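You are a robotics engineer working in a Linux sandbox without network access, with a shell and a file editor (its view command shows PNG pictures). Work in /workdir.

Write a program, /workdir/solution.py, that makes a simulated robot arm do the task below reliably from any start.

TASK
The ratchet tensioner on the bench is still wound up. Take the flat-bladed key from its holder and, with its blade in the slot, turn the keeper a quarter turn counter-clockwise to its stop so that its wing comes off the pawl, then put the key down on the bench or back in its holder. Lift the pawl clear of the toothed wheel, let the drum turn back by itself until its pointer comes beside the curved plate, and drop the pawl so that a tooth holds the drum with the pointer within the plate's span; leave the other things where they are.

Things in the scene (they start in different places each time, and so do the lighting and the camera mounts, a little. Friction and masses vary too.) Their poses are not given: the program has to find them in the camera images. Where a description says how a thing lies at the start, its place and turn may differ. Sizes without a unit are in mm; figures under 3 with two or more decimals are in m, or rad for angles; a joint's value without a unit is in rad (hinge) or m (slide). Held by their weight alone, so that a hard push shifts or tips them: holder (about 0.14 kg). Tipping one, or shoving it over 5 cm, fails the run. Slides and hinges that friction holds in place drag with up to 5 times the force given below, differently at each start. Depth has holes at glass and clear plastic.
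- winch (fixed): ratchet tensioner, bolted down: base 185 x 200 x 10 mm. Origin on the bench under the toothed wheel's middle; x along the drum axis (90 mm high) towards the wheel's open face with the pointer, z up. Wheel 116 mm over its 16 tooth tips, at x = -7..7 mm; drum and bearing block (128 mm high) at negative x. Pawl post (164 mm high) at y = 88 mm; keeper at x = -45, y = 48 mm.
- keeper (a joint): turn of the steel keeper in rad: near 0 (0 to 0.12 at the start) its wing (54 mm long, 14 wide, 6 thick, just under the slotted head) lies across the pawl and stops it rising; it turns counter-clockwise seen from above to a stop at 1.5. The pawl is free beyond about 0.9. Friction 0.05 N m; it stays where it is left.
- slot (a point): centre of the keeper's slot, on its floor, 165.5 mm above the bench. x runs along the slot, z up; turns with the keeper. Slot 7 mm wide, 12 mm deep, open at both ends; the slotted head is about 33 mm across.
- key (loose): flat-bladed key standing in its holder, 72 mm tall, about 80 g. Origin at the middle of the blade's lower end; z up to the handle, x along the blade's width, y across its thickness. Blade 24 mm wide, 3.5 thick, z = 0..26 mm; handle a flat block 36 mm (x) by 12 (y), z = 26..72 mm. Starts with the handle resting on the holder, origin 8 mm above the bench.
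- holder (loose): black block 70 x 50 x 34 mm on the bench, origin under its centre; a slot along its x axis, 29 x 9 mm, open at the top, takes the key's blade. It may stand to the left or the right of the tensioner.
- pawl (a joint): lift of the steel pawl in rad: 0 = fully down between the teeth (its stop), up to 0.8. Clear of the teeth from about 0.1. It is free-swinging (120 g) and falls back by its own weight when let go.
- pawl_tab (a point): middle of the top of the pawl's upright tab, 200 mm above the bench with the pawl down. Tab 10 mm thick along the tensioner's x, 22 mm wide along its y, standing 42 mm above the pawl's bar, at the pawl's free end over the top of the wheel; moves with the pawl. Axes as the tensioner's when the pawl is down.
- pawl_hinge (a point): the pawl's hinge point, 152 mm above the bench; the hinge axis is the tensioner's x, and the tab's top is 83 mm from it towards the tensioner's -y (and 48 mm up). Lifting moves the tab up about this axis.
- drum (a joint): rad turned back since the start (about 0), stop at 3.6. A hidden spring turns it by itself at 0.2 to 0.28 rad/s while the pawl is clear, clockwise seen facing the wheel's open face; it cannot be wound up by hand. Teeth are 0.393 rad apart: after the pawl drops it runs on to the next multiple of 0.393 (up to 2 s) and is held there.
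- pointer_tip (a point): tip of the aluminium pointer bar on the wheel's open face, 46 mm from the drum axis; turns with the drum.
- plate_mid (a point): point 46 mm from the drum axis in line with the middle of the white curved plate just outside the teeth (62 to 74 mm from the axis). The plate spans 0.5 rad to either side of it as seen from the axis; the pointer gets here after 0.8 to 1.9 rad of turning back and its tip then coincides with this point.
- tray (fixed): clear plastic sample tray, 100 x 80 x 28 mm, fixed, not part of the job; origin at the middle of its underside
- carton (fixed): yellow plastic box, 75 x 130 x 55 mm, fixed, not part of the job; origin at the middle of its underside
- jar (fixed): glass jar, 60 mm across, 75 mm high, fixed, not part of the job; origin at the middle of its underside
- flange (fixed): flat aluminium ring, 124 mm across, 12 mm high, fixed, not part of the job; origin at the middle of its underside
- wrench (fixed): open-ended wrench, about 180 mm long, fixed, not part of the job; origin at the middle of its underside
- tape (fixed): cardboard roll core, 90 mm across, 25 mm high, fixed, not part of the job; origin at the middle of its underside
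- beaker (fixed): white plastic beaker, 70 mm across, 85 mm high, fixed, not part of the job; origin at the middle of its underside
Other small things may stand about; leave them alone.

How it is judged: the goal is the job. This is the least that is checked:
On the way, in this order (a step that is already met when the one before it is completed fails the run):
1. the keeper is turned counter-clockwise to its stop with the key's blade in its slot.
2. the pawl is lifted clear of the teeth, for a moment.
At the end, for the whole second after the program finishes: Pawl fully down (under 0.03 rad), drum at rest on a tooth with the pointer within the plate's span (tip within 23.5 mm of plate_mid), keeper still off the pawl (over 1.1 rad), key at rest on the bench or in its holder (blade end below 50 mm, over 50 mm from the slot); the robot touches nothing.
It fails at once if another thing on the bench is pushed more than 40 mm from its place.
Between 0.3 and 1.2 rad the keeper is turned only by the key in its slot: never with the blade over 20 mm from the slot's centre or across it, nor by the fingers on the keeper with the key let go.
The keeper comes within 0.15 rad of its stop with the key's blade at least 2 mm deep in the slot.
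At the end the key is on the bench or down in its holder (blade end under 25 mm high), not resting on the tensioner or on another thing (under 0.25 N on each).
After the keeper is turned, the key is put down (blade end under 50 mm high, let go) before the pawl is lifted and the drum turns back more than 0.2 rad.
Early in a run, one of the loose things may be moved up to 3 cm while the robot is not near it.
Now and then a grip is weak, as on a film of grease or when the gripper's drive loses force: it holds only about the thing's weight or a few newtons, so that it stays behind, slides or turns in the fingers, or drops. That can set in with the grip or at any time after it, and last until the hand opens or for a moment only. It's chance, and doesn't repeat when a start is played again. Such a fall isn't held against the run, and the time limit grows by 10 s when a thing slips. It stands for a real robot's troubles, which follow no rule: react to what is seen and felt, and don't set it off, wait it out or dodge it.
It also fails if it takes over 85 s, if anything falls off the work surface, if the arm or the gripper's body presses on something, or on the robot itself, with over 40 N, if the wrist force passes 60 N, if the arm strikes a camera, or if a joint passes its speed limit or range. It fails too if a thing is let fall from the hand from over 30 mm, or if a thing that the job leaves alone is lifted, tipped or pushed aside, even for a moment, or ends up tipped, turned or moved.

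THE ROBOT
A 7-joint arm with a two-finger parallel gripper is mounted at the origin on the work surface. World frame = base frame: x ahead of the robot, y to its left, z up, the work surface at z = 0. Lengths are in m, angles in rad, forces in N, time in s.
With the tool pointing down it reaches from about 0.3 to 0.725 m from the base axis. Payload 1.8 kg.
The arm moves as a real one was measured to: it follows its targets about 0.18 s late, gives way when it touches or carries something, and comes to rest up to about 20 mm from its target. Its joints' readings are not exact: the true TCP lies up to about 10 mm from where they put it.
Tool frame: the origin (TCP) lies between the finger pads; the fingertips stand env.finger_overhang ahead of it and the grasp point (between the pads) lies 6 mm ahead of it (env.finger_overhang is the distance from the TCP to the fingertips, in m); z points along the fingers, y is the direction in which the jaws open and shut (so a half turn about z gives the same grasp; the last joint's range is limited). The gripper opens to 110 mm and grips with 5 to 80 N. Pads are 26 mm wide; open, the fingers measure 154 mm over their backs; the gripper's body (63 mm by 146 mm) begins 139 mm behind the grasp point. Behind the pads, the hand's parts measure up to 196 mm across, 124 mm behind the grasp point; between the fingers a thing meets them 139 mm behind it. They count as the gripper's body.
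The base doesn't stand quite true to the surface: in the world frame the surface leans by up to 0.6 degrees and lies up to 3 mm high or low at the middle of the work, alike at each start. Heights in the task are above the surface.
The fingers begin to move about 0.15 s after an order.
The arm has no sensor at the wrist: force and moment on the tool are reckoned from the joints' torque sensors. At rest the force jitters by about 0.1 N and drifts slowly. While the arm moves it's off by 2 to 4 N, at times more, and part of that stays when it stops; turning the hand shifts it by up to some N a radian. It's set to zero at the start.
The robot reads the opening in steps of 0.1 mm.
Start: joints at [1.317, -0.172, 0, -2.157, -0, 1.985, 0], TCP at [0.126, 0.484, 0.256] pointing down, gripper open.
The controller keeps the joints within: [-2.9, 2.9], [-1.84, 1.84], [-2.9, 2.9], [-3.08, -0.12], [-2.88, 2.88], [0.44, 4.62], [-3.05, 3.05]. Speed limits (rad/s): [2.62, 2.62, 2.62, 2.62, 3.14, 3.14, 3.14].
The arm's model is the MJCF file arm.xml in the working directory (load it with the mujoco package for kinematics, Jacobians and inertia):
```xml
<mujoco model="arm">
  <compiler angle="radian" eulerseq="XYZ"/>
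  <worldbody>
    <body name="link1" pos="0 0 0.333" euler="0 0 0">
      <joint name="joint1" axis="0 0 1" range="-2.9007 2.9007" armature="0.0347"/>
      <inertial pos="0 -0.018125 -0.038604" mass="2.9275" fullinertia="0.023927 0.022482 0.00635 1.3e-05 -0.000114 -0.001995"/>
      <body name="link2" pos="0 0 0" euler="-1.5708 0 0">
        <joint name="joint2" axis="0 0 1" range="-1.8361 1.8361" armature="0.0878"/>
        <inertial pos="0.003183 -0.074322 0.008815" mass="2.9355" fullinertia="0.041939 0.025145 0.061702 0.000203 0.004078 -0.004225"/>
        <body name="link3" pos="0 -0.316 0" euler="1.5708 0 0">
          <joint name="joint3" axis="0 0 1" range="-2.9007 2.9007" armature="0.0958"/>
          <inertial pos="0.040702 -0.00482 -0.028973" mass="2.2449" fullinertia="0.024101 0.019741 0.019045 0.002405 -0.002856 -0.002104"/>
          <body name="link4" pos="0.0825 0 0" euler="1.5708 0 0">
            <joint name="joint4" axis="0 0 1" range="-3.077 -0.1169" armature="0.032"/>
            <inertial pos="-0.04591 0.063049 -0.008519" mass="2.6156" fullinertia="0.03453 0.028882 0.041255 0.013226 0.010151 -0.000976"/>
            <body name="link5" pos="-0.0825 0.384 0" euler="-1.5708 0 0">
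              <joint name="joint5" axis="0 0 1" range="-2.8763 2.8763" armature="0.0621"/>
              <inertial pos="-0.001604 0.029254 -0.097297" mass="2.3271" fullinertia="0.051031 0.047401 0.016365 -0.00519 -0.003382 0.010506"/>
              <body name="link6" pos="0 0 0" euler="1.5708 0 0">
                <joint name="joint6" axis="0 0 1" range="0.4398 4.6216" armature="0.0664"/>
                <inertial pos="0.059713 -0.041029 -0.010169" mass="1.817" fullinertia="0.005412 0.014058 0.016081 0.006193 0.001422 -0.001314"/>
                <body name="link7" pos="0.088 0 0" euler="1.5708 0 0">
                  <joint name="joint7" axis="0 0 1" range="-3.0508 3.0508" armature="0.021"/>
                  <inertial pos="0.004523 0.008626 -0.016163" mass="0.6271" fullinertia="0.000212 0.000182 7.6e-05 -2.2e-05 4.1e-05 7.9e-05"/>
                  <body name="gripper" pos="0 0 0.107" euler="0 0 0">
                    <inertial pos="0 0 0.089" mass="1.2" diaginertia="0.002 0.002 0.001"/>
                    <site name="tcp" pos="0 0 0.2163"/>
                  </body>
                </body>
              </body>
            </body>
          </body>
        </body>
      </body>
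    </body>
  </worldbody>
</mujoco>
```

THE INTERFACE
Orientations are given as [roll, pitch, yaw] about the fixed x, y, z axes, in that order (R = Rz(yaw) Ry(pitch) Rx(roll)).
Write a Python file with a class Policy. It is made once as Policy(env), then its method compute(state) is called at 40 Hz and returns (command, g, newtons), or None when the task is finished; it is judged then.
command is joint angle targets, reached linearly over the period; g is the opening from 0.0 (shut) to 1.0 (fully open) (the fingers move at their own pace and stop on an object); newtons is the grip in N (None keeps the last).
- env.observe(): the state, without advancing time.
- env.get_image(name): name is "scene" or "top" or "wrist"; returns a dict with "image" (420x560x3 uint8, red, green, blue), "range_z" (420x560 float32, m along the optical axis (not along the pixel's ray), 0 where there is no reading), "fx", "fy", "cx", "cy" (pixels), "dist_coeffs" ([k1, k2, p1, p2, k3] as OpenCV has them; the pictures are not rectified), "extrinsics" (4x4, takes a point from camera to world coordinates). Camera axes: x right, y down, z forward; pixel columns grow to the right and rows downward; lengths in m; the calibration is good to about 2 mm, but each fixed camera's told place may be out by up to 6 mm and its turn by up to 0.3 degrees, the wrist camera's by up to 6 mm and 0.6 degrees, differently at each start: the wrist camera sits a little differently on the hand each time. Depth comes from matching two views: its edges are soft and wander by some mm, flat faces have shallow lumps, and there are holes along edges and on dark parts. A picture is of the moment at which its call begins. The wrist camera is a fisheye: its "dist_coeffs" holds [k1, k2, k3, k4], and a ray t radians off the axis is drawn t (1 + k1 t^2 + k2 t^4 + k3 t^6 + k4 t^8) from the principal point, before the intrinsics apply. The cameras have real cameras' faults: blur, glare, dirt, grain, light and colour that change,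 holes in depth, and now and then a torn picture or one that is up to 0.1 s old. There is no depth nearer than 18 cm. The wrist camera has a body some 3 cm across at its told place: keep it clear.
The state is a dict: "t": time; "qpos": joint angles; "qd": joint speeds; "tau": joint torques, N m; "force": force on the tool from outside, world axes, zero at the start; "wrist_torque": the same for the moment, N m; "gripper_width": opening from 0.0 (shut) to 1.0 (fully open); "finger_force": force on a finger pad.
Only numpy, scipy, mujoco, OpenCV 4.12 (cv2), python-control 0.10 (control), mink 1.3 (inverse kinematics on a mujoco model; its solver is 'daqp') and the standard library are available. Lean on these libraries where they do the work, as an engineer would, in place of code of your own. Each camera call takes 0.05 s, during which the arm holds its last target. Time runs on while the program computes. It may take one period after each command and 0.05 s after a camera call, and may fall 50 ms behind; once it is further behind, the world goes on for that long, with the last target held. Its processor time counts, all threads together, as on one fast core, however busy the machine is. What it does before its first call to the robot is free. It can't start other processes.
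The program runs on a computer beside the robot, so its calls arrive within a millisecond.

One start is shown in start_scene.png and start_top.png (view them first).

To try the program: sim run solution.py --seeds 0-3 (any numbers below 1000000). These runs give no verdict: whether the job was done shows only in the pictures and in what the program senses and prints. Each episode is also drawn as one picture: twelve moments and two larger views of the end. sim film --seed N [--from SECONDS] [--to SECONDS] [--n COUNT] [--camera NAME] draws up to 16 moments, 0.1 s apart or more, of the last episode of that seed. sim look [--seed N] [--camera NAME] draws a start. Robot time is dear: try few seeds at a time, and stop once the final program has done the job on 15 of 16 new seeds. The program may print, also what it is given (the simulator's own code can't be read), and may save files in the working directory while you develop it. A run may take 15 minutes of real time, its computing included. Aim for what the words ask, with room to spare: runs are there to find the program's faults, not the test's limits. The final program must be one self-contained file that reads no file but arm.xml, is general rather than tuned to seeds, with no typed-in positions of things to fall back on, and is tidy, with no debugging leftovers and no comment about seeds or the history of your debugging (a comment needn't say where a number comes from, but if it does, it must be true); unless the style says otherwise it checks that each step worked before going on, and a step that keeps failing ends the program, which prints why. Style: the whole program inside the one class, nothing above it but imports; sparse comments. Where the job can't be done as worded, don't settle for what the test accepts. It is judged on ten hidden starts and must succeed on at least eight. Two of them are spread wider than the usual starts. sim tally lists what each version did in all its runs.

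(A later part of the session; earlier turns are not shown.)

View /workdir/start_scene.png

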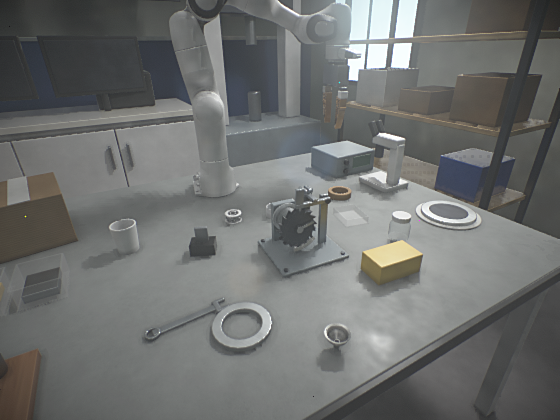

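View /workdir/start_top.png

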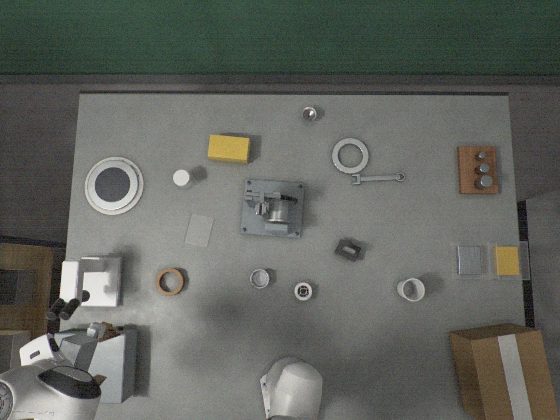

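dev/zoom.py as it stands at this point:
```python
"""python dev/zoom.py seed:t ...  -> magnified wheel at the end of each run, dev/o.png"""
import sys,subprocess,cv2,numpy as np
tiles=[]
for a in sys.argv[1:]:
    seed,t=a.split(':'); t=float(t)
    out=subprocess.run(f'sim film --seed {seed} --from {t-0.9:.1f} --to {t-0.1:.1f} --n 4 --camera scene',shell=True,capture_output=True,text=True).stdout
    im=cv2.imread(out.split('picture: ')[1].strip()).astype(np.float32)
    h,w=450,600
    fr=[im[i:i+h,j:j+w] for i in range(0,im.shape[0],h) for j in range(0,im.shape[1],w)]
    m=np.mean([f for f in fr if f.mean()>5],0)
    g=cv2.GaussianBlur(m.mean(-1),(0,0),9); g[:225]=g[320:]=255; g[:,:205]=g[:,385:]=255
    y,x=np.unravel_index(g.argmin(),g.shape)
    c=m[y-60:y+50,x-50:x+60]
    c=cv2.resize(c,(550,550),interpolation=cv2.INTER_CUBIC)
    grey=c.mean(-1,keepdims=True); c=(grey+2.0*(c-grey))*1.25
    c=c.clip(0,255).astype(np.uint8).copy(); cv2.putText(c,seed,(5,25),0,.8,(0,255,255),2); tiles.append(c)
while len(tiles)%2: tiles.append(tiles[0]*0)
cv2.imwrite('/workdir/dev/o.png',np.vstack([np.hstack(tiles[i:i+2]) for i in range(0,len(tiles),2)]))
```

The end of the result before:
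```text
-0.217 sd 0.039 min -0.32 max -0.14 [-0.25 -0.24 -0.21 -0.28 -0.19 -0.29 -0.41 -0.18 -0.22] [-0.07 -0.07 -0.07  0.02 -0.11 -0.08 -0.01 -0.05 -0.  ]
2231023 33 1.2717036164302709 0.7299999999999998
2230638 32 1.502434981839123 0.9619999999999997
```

```bash
cd /workdir && sed -n 54,66p solution.py; sed -n 122,135p solution.py; sed -n 198,240p solution.py; sed -n '/# ---- the pawl and the drum/,/# ---- poses/p' solution.py; sed -n '/# ---- the wheel.s face/,$p' solution.py; awk 'length>120{print FNR": "length}' solution.py; python - <<'E'
import re,ast
s=open('/workdir/solution.py').read()
for n in sorted(set(re.findall(r'def (\w+)',s))|set(re.findall(r'^    ([A-Z_]+) =',s,re.M))|set(re.findall(r'self\.(\w+)',s))):
    if len(re.findall(r'\b'+n+r'\b',s))<2: print('single use',n)
E
```

```text
    SLOT = np.array([-0.045, 0.048, 0.1655])
    HINGE = np.array([0.0, 0.088, 0.152])
    TAB = np.array([0.0, 0.005, 0.2])
    KEY_SEAT = 0.008
    KEY_BITE = 0.036
    KEEPER_STOP = 1.5
    TOOTH = np.pi / 8
    DRUM_SPEED = 0.27
    PLATE_PLACES = np.arange(0.76, 1.95, 0.02)

    DT = 0.025
    CELL = 0.004
    STROKE = 0.11

    def job(self):
        self.anchor()
        self.survey()
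        yield from self.persist(self.take_key, 4, 'the key could not be taken from its holder')
        yield from self.persist(self.turn_keeper, 8, 'the keeper could not be turned to its stop')
        yield from self.persist(self.put_key_away, 5, 'the key could not be put down')
        yield from self.persist(self.read_plate, 2, 'the plate is not to be seen')
        yield from self.persist(self.run_drum_back, 5, 'the drum could not be brought to the plate')
        self.say('done')

    def persist(self, step, tries, complaint):
        for _ in range(tries):
            try:
    def read_plate(self):
        """Choose the tooth that leaves the pointer nearest the plate's middle."""
        if self.watching:
            view = self.shoot('scene', 10)
            scores = (self.plate_scores + self.plate_match(view)) / 2
            self.teeth_start = self.tooth_wave(view.image)
            self.watching = scores.max() > 0.6
        if not self.watching:
            view = yield from self.look_at_wheel()
            self.pointer_start = self.pointer(view)
            scores = self.plate_match(view)
        self.plate = self.PLATE_PLACES[scores.argmax()]
        self.drop_angle = (round(self.plate / self.TOOTH) - 0.9) * self.TOOTH
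        return scores.max() > 0.4

    def run_drum_back(self):
        short = lambda: self.drum < self.plate - 0.26
        if short():
            self.opening = 0.045
            yield from self.travel(self.over_tab(0.02))
            self.see_winch(self.shoot('wrist', 2))
            if self.keeper < 1.1:
                raise self.Failed('the keeper is back over the pawl')
            yield from self.approach(self.over_tab(-0.028))
            yield from self.hold_pawl_clear()
            yield from self.release(0.045, 0.1)
            self.soft = False
            yield from self.await_drum() if self.watching else self.wait(1.0)
        yield from self.persist(self.read_drum, 3, 'the pawl and the pointer are not to be seen')
        if short():
            raise self.Mishap(f'the drum is only at {self.drum:.2f} rad')
        if self.pawl > 0.03:
            raise self.Mishap(f'the pawl is still {self.pawl:.2f} rad up')
        if abs(self.drum - self.plate) > 0.5:
            raise self.Failed(f'the drum ran past the plate, to {self.drum:.2f} rad')
        self.say(f'pawl down, drum at {self.drum:.2f} rad, plate at {self.plate:.2f} rad')
        return True

    # ---- handling the key

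    def lean(self):
        """Angle between the key and the fingers."""
        return np.arccos(np.clip(-self.held[2, 2], -1, 1))
    # ---- the pawl and the drum

    def over_tab(self, height):
        return self.winch @ self.frame(self.TAB + [0, 0, self.tip + height], (0, 0, np.pi / 2)) @ self.DOWN

    def hold_pawl_clear(self):
        """Hold the pawl up until the next tooth to come is the chosen one, or the tab is lost, and lower it."""
        firm = yield from self.grip(30)
        self.drum_time = self.state['t']
        if not firm:
            return
        self.anchor()
        self.soft = True
        grasp = np.linalg.inv(self.frames()['pawl']) @ self.goal()
        lifted = lambda angle: self.winch_frames(self.winch, 0, angle)['pawl'] @ grasp
        if (yield from self.move(lifted(0.21), speed=0.04, stop=self.jammed(15))):
            return
        self.drum_time = self.state['t'] - 0.25
        if not (yield from self.watch_drum(lambda: self.empty() or self.drum > self.drop_angle)):
            return
        if not self.empty():
            yield from self.move(lifted(0.1), speed=0.04, stop=self.jammed(8))
            self.track_drum()

    def track_drum(self):
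        """Reckon the drum's turn by the clock, and correct that by the teeth if the scene camera shows them."""
        self.drum += self.DRUM_SPEED * (self.state['t'] - self.drum_time)
        self.drum_time = self.state['t']
        if self.watching:
            self.drum += np.clip(self.wrap(self.tooth_phase() - self.drum, self.TOOTH), -0.07, 0.07)
        return self.drum

    def watch_drum(self, enough):
        """Track the drum until enough() holds (True) or the drum stands still (False)."""
        recent = deque(maxlen=6)
        while True:
            recent.append(self.track_drum())
            if enough():
                return True
            if len(recent) == recent.maxlen and abs(recent[-1] - recent[0]) < 0.04:
                return False
            yield from self.wait(0.075)

    def await_drum(self):
        deadline = self.state['t'] + 3
        still_turning = yield from self.watch_drum(lambda: self.state['t'] > deadline)
        self.watching = not still_turning and abs(self.wrap(self.drum, self.TOOTH)) < 0.08

    def read_drum(self):
        """Look at the pawl, then tell the tooth from the pointer, from close by if the scene camera leaves doubt."""
        yield from self.travel(self.over_tab(0.03))
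        self.see_winch(self.shoot('wrist', 2))
        if self.watching:
            turn = self.pointer(self.shoot('scene', 3)) - self.pointer_start
            self.watching = abs(turn - self.drum) < 0.19
        if not self.watching:
            turn = self.pointer((yield from self.look_at_wheel())) - self.pointer_start
        self.drum = round(turn / self.TOOTH) * self.TOOTH
        self.say(f'pointer at {turn:.2f} rad in the {"scene" if self.watching else "wrist"} camera')
        return True

    def look_at_wheel(self):
        """Take the wrist camera to the reachable place that faces the wheel best, and give its view."""
        axis, options = self.apply(self.winch, np.array([0, 0, 0.09])), []
        for side, yaw in product(np.arange(-1.2, 1.21, 0.2), np.arange(0, 6.28, 0.35)):
            hand = self.winch @ self.frame(turn=(0, 0, side)) @ self.frame((0.23, 0, 0.14), (0, 0, yaw)) @ self.DOWN
            hand = self.within_reach(hand)
            x, y, z = self.apply(np.linalg.inv(hand @ self.camera), axis)
            if abs(x) < z and -0.6 * z < y < 0:
                options.append((self.squareness(hand @ self.camera) - 0.02 * abs(self.wrist_twist(hand)), hand))
        obstacles = np.r_[self.clutter, self.apply(self.winch, self.winch_skin)]
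        self.opening = 0.045
        for _, hand in sorted(options, key=lambda option: -option[0]):
            if self.clearance(hand, self.opening, obstacles) > 0.025 and self.reachable(hand):
                yield from self.travel(hand)
                view = self.shoot('wrist', 4)
                if not self.place_wheel(view, self.winch):
                    raise self.Mishap('the wrist camera does not show the wheel clearly')
                return view
        raise self.Failed('there is no place from which to see the face of the wheel')

    # ---- poses
    # ---- the wheel's face

    def squareness(self, camera):
        """Cosine of the angle at which a camera sees the wheel's face."""
        line = self.apply(np.linalg.inv(self.winch), camera[:3, 3]) - [0, 0, 0.09]
        return line[0] / np.linalg.norm(line)

    def place_wheel(self, view, guess):
        """Place the tensioner in a camera's own picture; several starts keep the wheel's two faces apart."""
        fits = [self.fit_winch(view, guess @ self.frame((-back, 0, 0)), self.keeper, (0.006, 0.004, 0.002))
                for back in (0, 0.008, 0.016)]
        self.wheel[view.name], _, _, quality = max(fits, key=lambda fit: fit[3])
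        return quality > 0.6

    def polar(self, view, x, radii, angles):
        """Pixels of a polar grid about the drum's axis; angles run clockwise from the tensioner's y."""
        y, z = np.outer(radii, np.cos(angles)), 0.09 - np.outer(radii, np.sin(angles))
        return self.project(view, self.apply(self.wheel[view.name], np.dstack([x + 0 * y, y, z])))

    def survey_wheel(self):
        """Read the pointer and the plate in the scene camera; tells whether that shows them well."""
        view = self.shoot('scene', 10)
        guess = self.bench(view, self.winch[:3, 3], 0.3) @ self.frame(turn=(0, 0, self.heading(self.winch)))
        away = guess[:2, 3] - view.pose[:2, 3]
        guess[:2, 3] += 0.012 * away / np.linalg.norm(away)
        if self.squareness(view.pose) < 0.42 or not self.place_wheel(view, guess):
            return False
        self.tooth_pixels = self.polar(view, 0.005, np.arange(0.051, 0.058, 0.002), np.arange(256) * np.pi / 128)
        self.pointer_start = self.pointer(view)
        self.plate_scores = self.plate_match(view)
        return True

    def plate_match(self, view):
        """For each turn at which the plate may lie: how well depth fills that arc and no other (at most 1)."""
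        pixels = self.polar(view, 0.002, np.arange(0.063, 0.074, 0.002), np.arange(-0.4, 2.6, 0.01))
        x, y, z = self.apply(np.linalg.inv(self.wheel[view.name]), self.sample(view.cloud, pixels).reshape(-1, 3)).T
        solid = (np.abs(x - 0.001) < 0.007) & (np.abs(np.hypot(y, z - 0.09) - 0.068) < 0.008)
        counts, edges = np.histogram(np.arctan2(0.09 - z, y)[solid] - self.pointer_start, np.arange(0.1, 2.6, 0.04))
        inside = np.clip((0.52 - np.abs(edges[:-1] + 0.02 - self.PLATE_PLACES[:, None])) / 0.04, 0, 1)
        return (1.5 * inside - 0.5) @ np.minimum(counts / 10, 1) / 25

    def pointer(self, view):
        """Angle of the middle of the bright bar, on the side of the wheel along which it travels."""
        angles = np.arange(-1.0, 2.6, 0.02)
        pixels = self.polar(view, 0.009, np.arange(0.028, 0.0435, 0.001), angles)
        light = np.percentile(self.sample(view.image.mean(-1), pixels), 25, axis=0)
        light -= np.median(light)
        peak = (ndimage.gaussian_filter1d(light, 4) - ndimage.gaussian_filter1d(light, 15)).argmax()
        bar = np.clip(light / light[peak] - 0.3, 0, 0.2) * (np.abs(angles - angles[peak]) < 0.5)
        return np.average(angles, weights=bar)

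    def tooth_wave(self, image):
        ring = np.log(self.sample(image.astype(np.float32).mean(-1), self.tooth_pixels).mean(0) + 1)
        return np.fft.fft(ring) * np.exp(-0.5 * ((np.arange(len(ring)) - 16) / 2.5) ** 2)

    def tooth_phase(self):
        """The drum's turn since the start, but for whole teeth."""
        return np.angle(np.vdot(self.tooth_wave(self.env.get_image('scene')['image']), self.teeth_start)) / 16
single use __init__
single use compute
```

```bash
cd /workdir && md5sum solution.py && sim run solution.py --seeds 300-303
```

```text
e4096ccbca11e0e239b91e597b7e0bd0  solution.py
seed 300: ran (42.56 s, 1.46 s of it while the program computed)
  peaks (forces smoothed over 0.04 s; joint_speed as a share of its limit): {'wrist_N': 7.42, 'joint_speed': 0.69}
  printed:
     13.2 s  the key sits 3 mm and 0.02 rad off its place in the fingers
     21.8 s  keeper at 1.51 rad
     29.6 s  key back in its holder
     40.8 s  pointer at 0.71 rad in the scene camera
     40.8 s  pawl down, drum at 0.79 rad, plate at 0.78 rad
     40.8 s  done
seed 301: ran (44.03 s, 1.68 s of it while the program computed)
  peaks (forces smoothed over 0.04 s; joint_speed as a share of its limit): {'wrist_N': 8.83, 'joint_speed': 0.69}
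  printed:
     22.9 s  keeper at 1.46 rad
     31.0 s  key back in its holder
     42.4 s  pointer at 0.83 rad in the scene camera
     42.4 s  pawl down, drum at 0.79 rad, plate at 0.84 rad
     42.4 s  done
seed 302: ran (54.52 s, 2.07 s of it while the program computed)
  peaks (forces smoothed over 0.04 s; joint_speed as a share of its limit): {'wrist_N': 7.99, 'joint_speed': 0.61}
  printed:
     20.0 s  keeper at 1.52 rad
     28.4 s  key back in its holder
     52.7 s  pointer at 1.57 rad in the wrist camera
     52.7 s  pawl down, drum at 1.57 rad, plate at 1.68 rad
     52.7 s  done
seed 303: ran (47.91 s, 1.71 s of it while the program computed)
  peaks (forces smoothed over 0.04 s; joint_speed as a share of its limit): {'wrist_N': 6.66, 'joint_speed': 0.75}
  printed:
     23.1 s  keeper at 1.55 rad
     27.9 s  the blade missed the holder
     34.0 s  key back in its holder
     46.2 s  pointer at 0.71 rad in the scene camera
     46.2 s  pawl down, drum at 0.79 rad, plate at 0.76 rad
     46.2 s  done
seed 300 drawn, picture: /workdir/pics/film_86_300.png
seed 301 drawn, picture: /workdir/pics/film_86_301.png
seed 302 drawn, picture: /workdir/pics/film_86_302.png
seed 303 drawn, picture: /workdir/pics/film_86_303.png
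4 run
```

```bash
cd /workdir && python dev/zoom.py 300:42.5 301:44.0 302:54.5 303:47.9; sim film --seed 303 --from 25.5 --to 34.5 --n 12 --camera wrist; sim tally | tail -3
```

View /workdir/dev/o.png

View /workdir/pics/film_86_303.png

```text
picture: /workdir/pics/part_24_303.png
version 18, dev/run.py: 4 runs, on seeds 105,203,220-221; peak wrist force 9 N, highest fall 1 mm, largest shift of a thing to be left alone 1 mm
version 19, dev/run.py: 2 runs, on seeds 206,229; peak wrist force 7 N, highest fall 0 mm, largest shift of a thing to be left alone 1 mm
version 20, solution.py as it stands: 4 runs, on seeds 300-303; peak wrist force 9 N, highest fall 0 mm, largest shift of a thing to be left alone 2 mm
```

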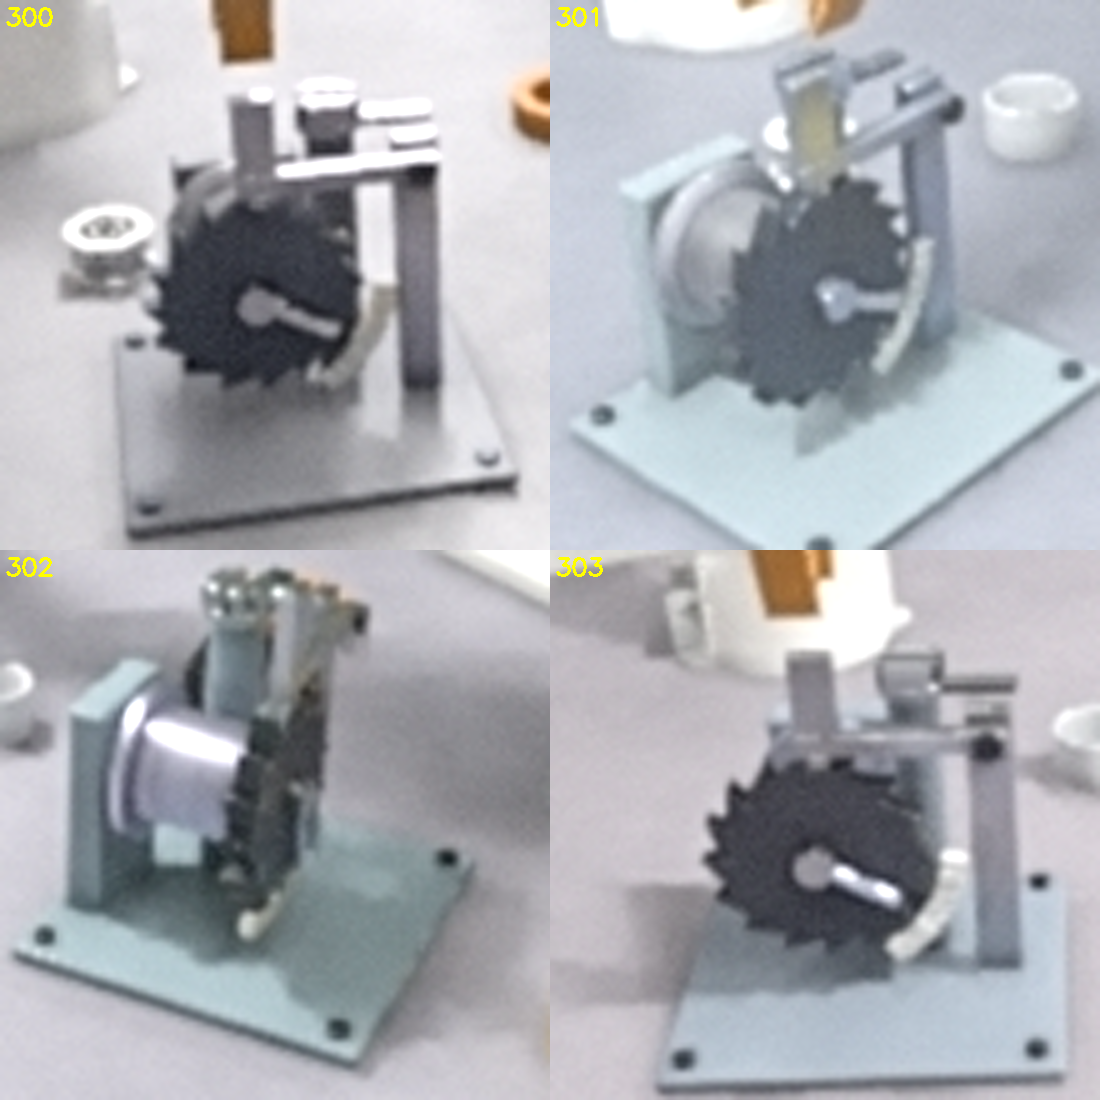

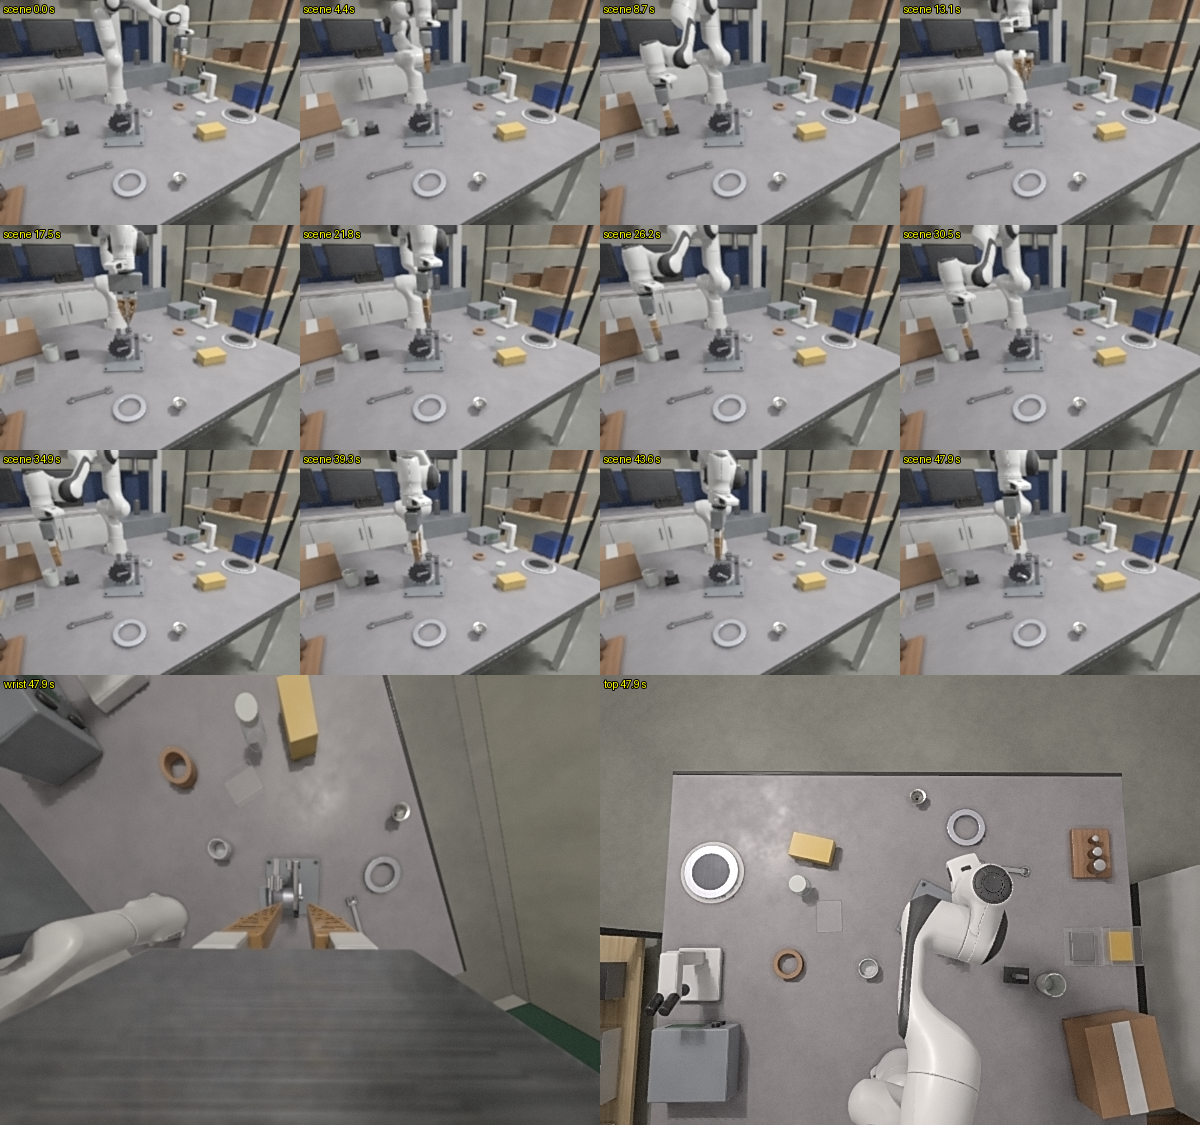

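```bash
cd /workdir && sim film --seed 302 --from 53.6 --to 54.4 --n 1 --camera wrist; ls -t pics | head -1
```

View /workdir/pics/part_24_303.png

View /workdir/pics/film_86_302.png

```text
picture: /workdir/pics/part_25_302.png
part_25_302.png
```

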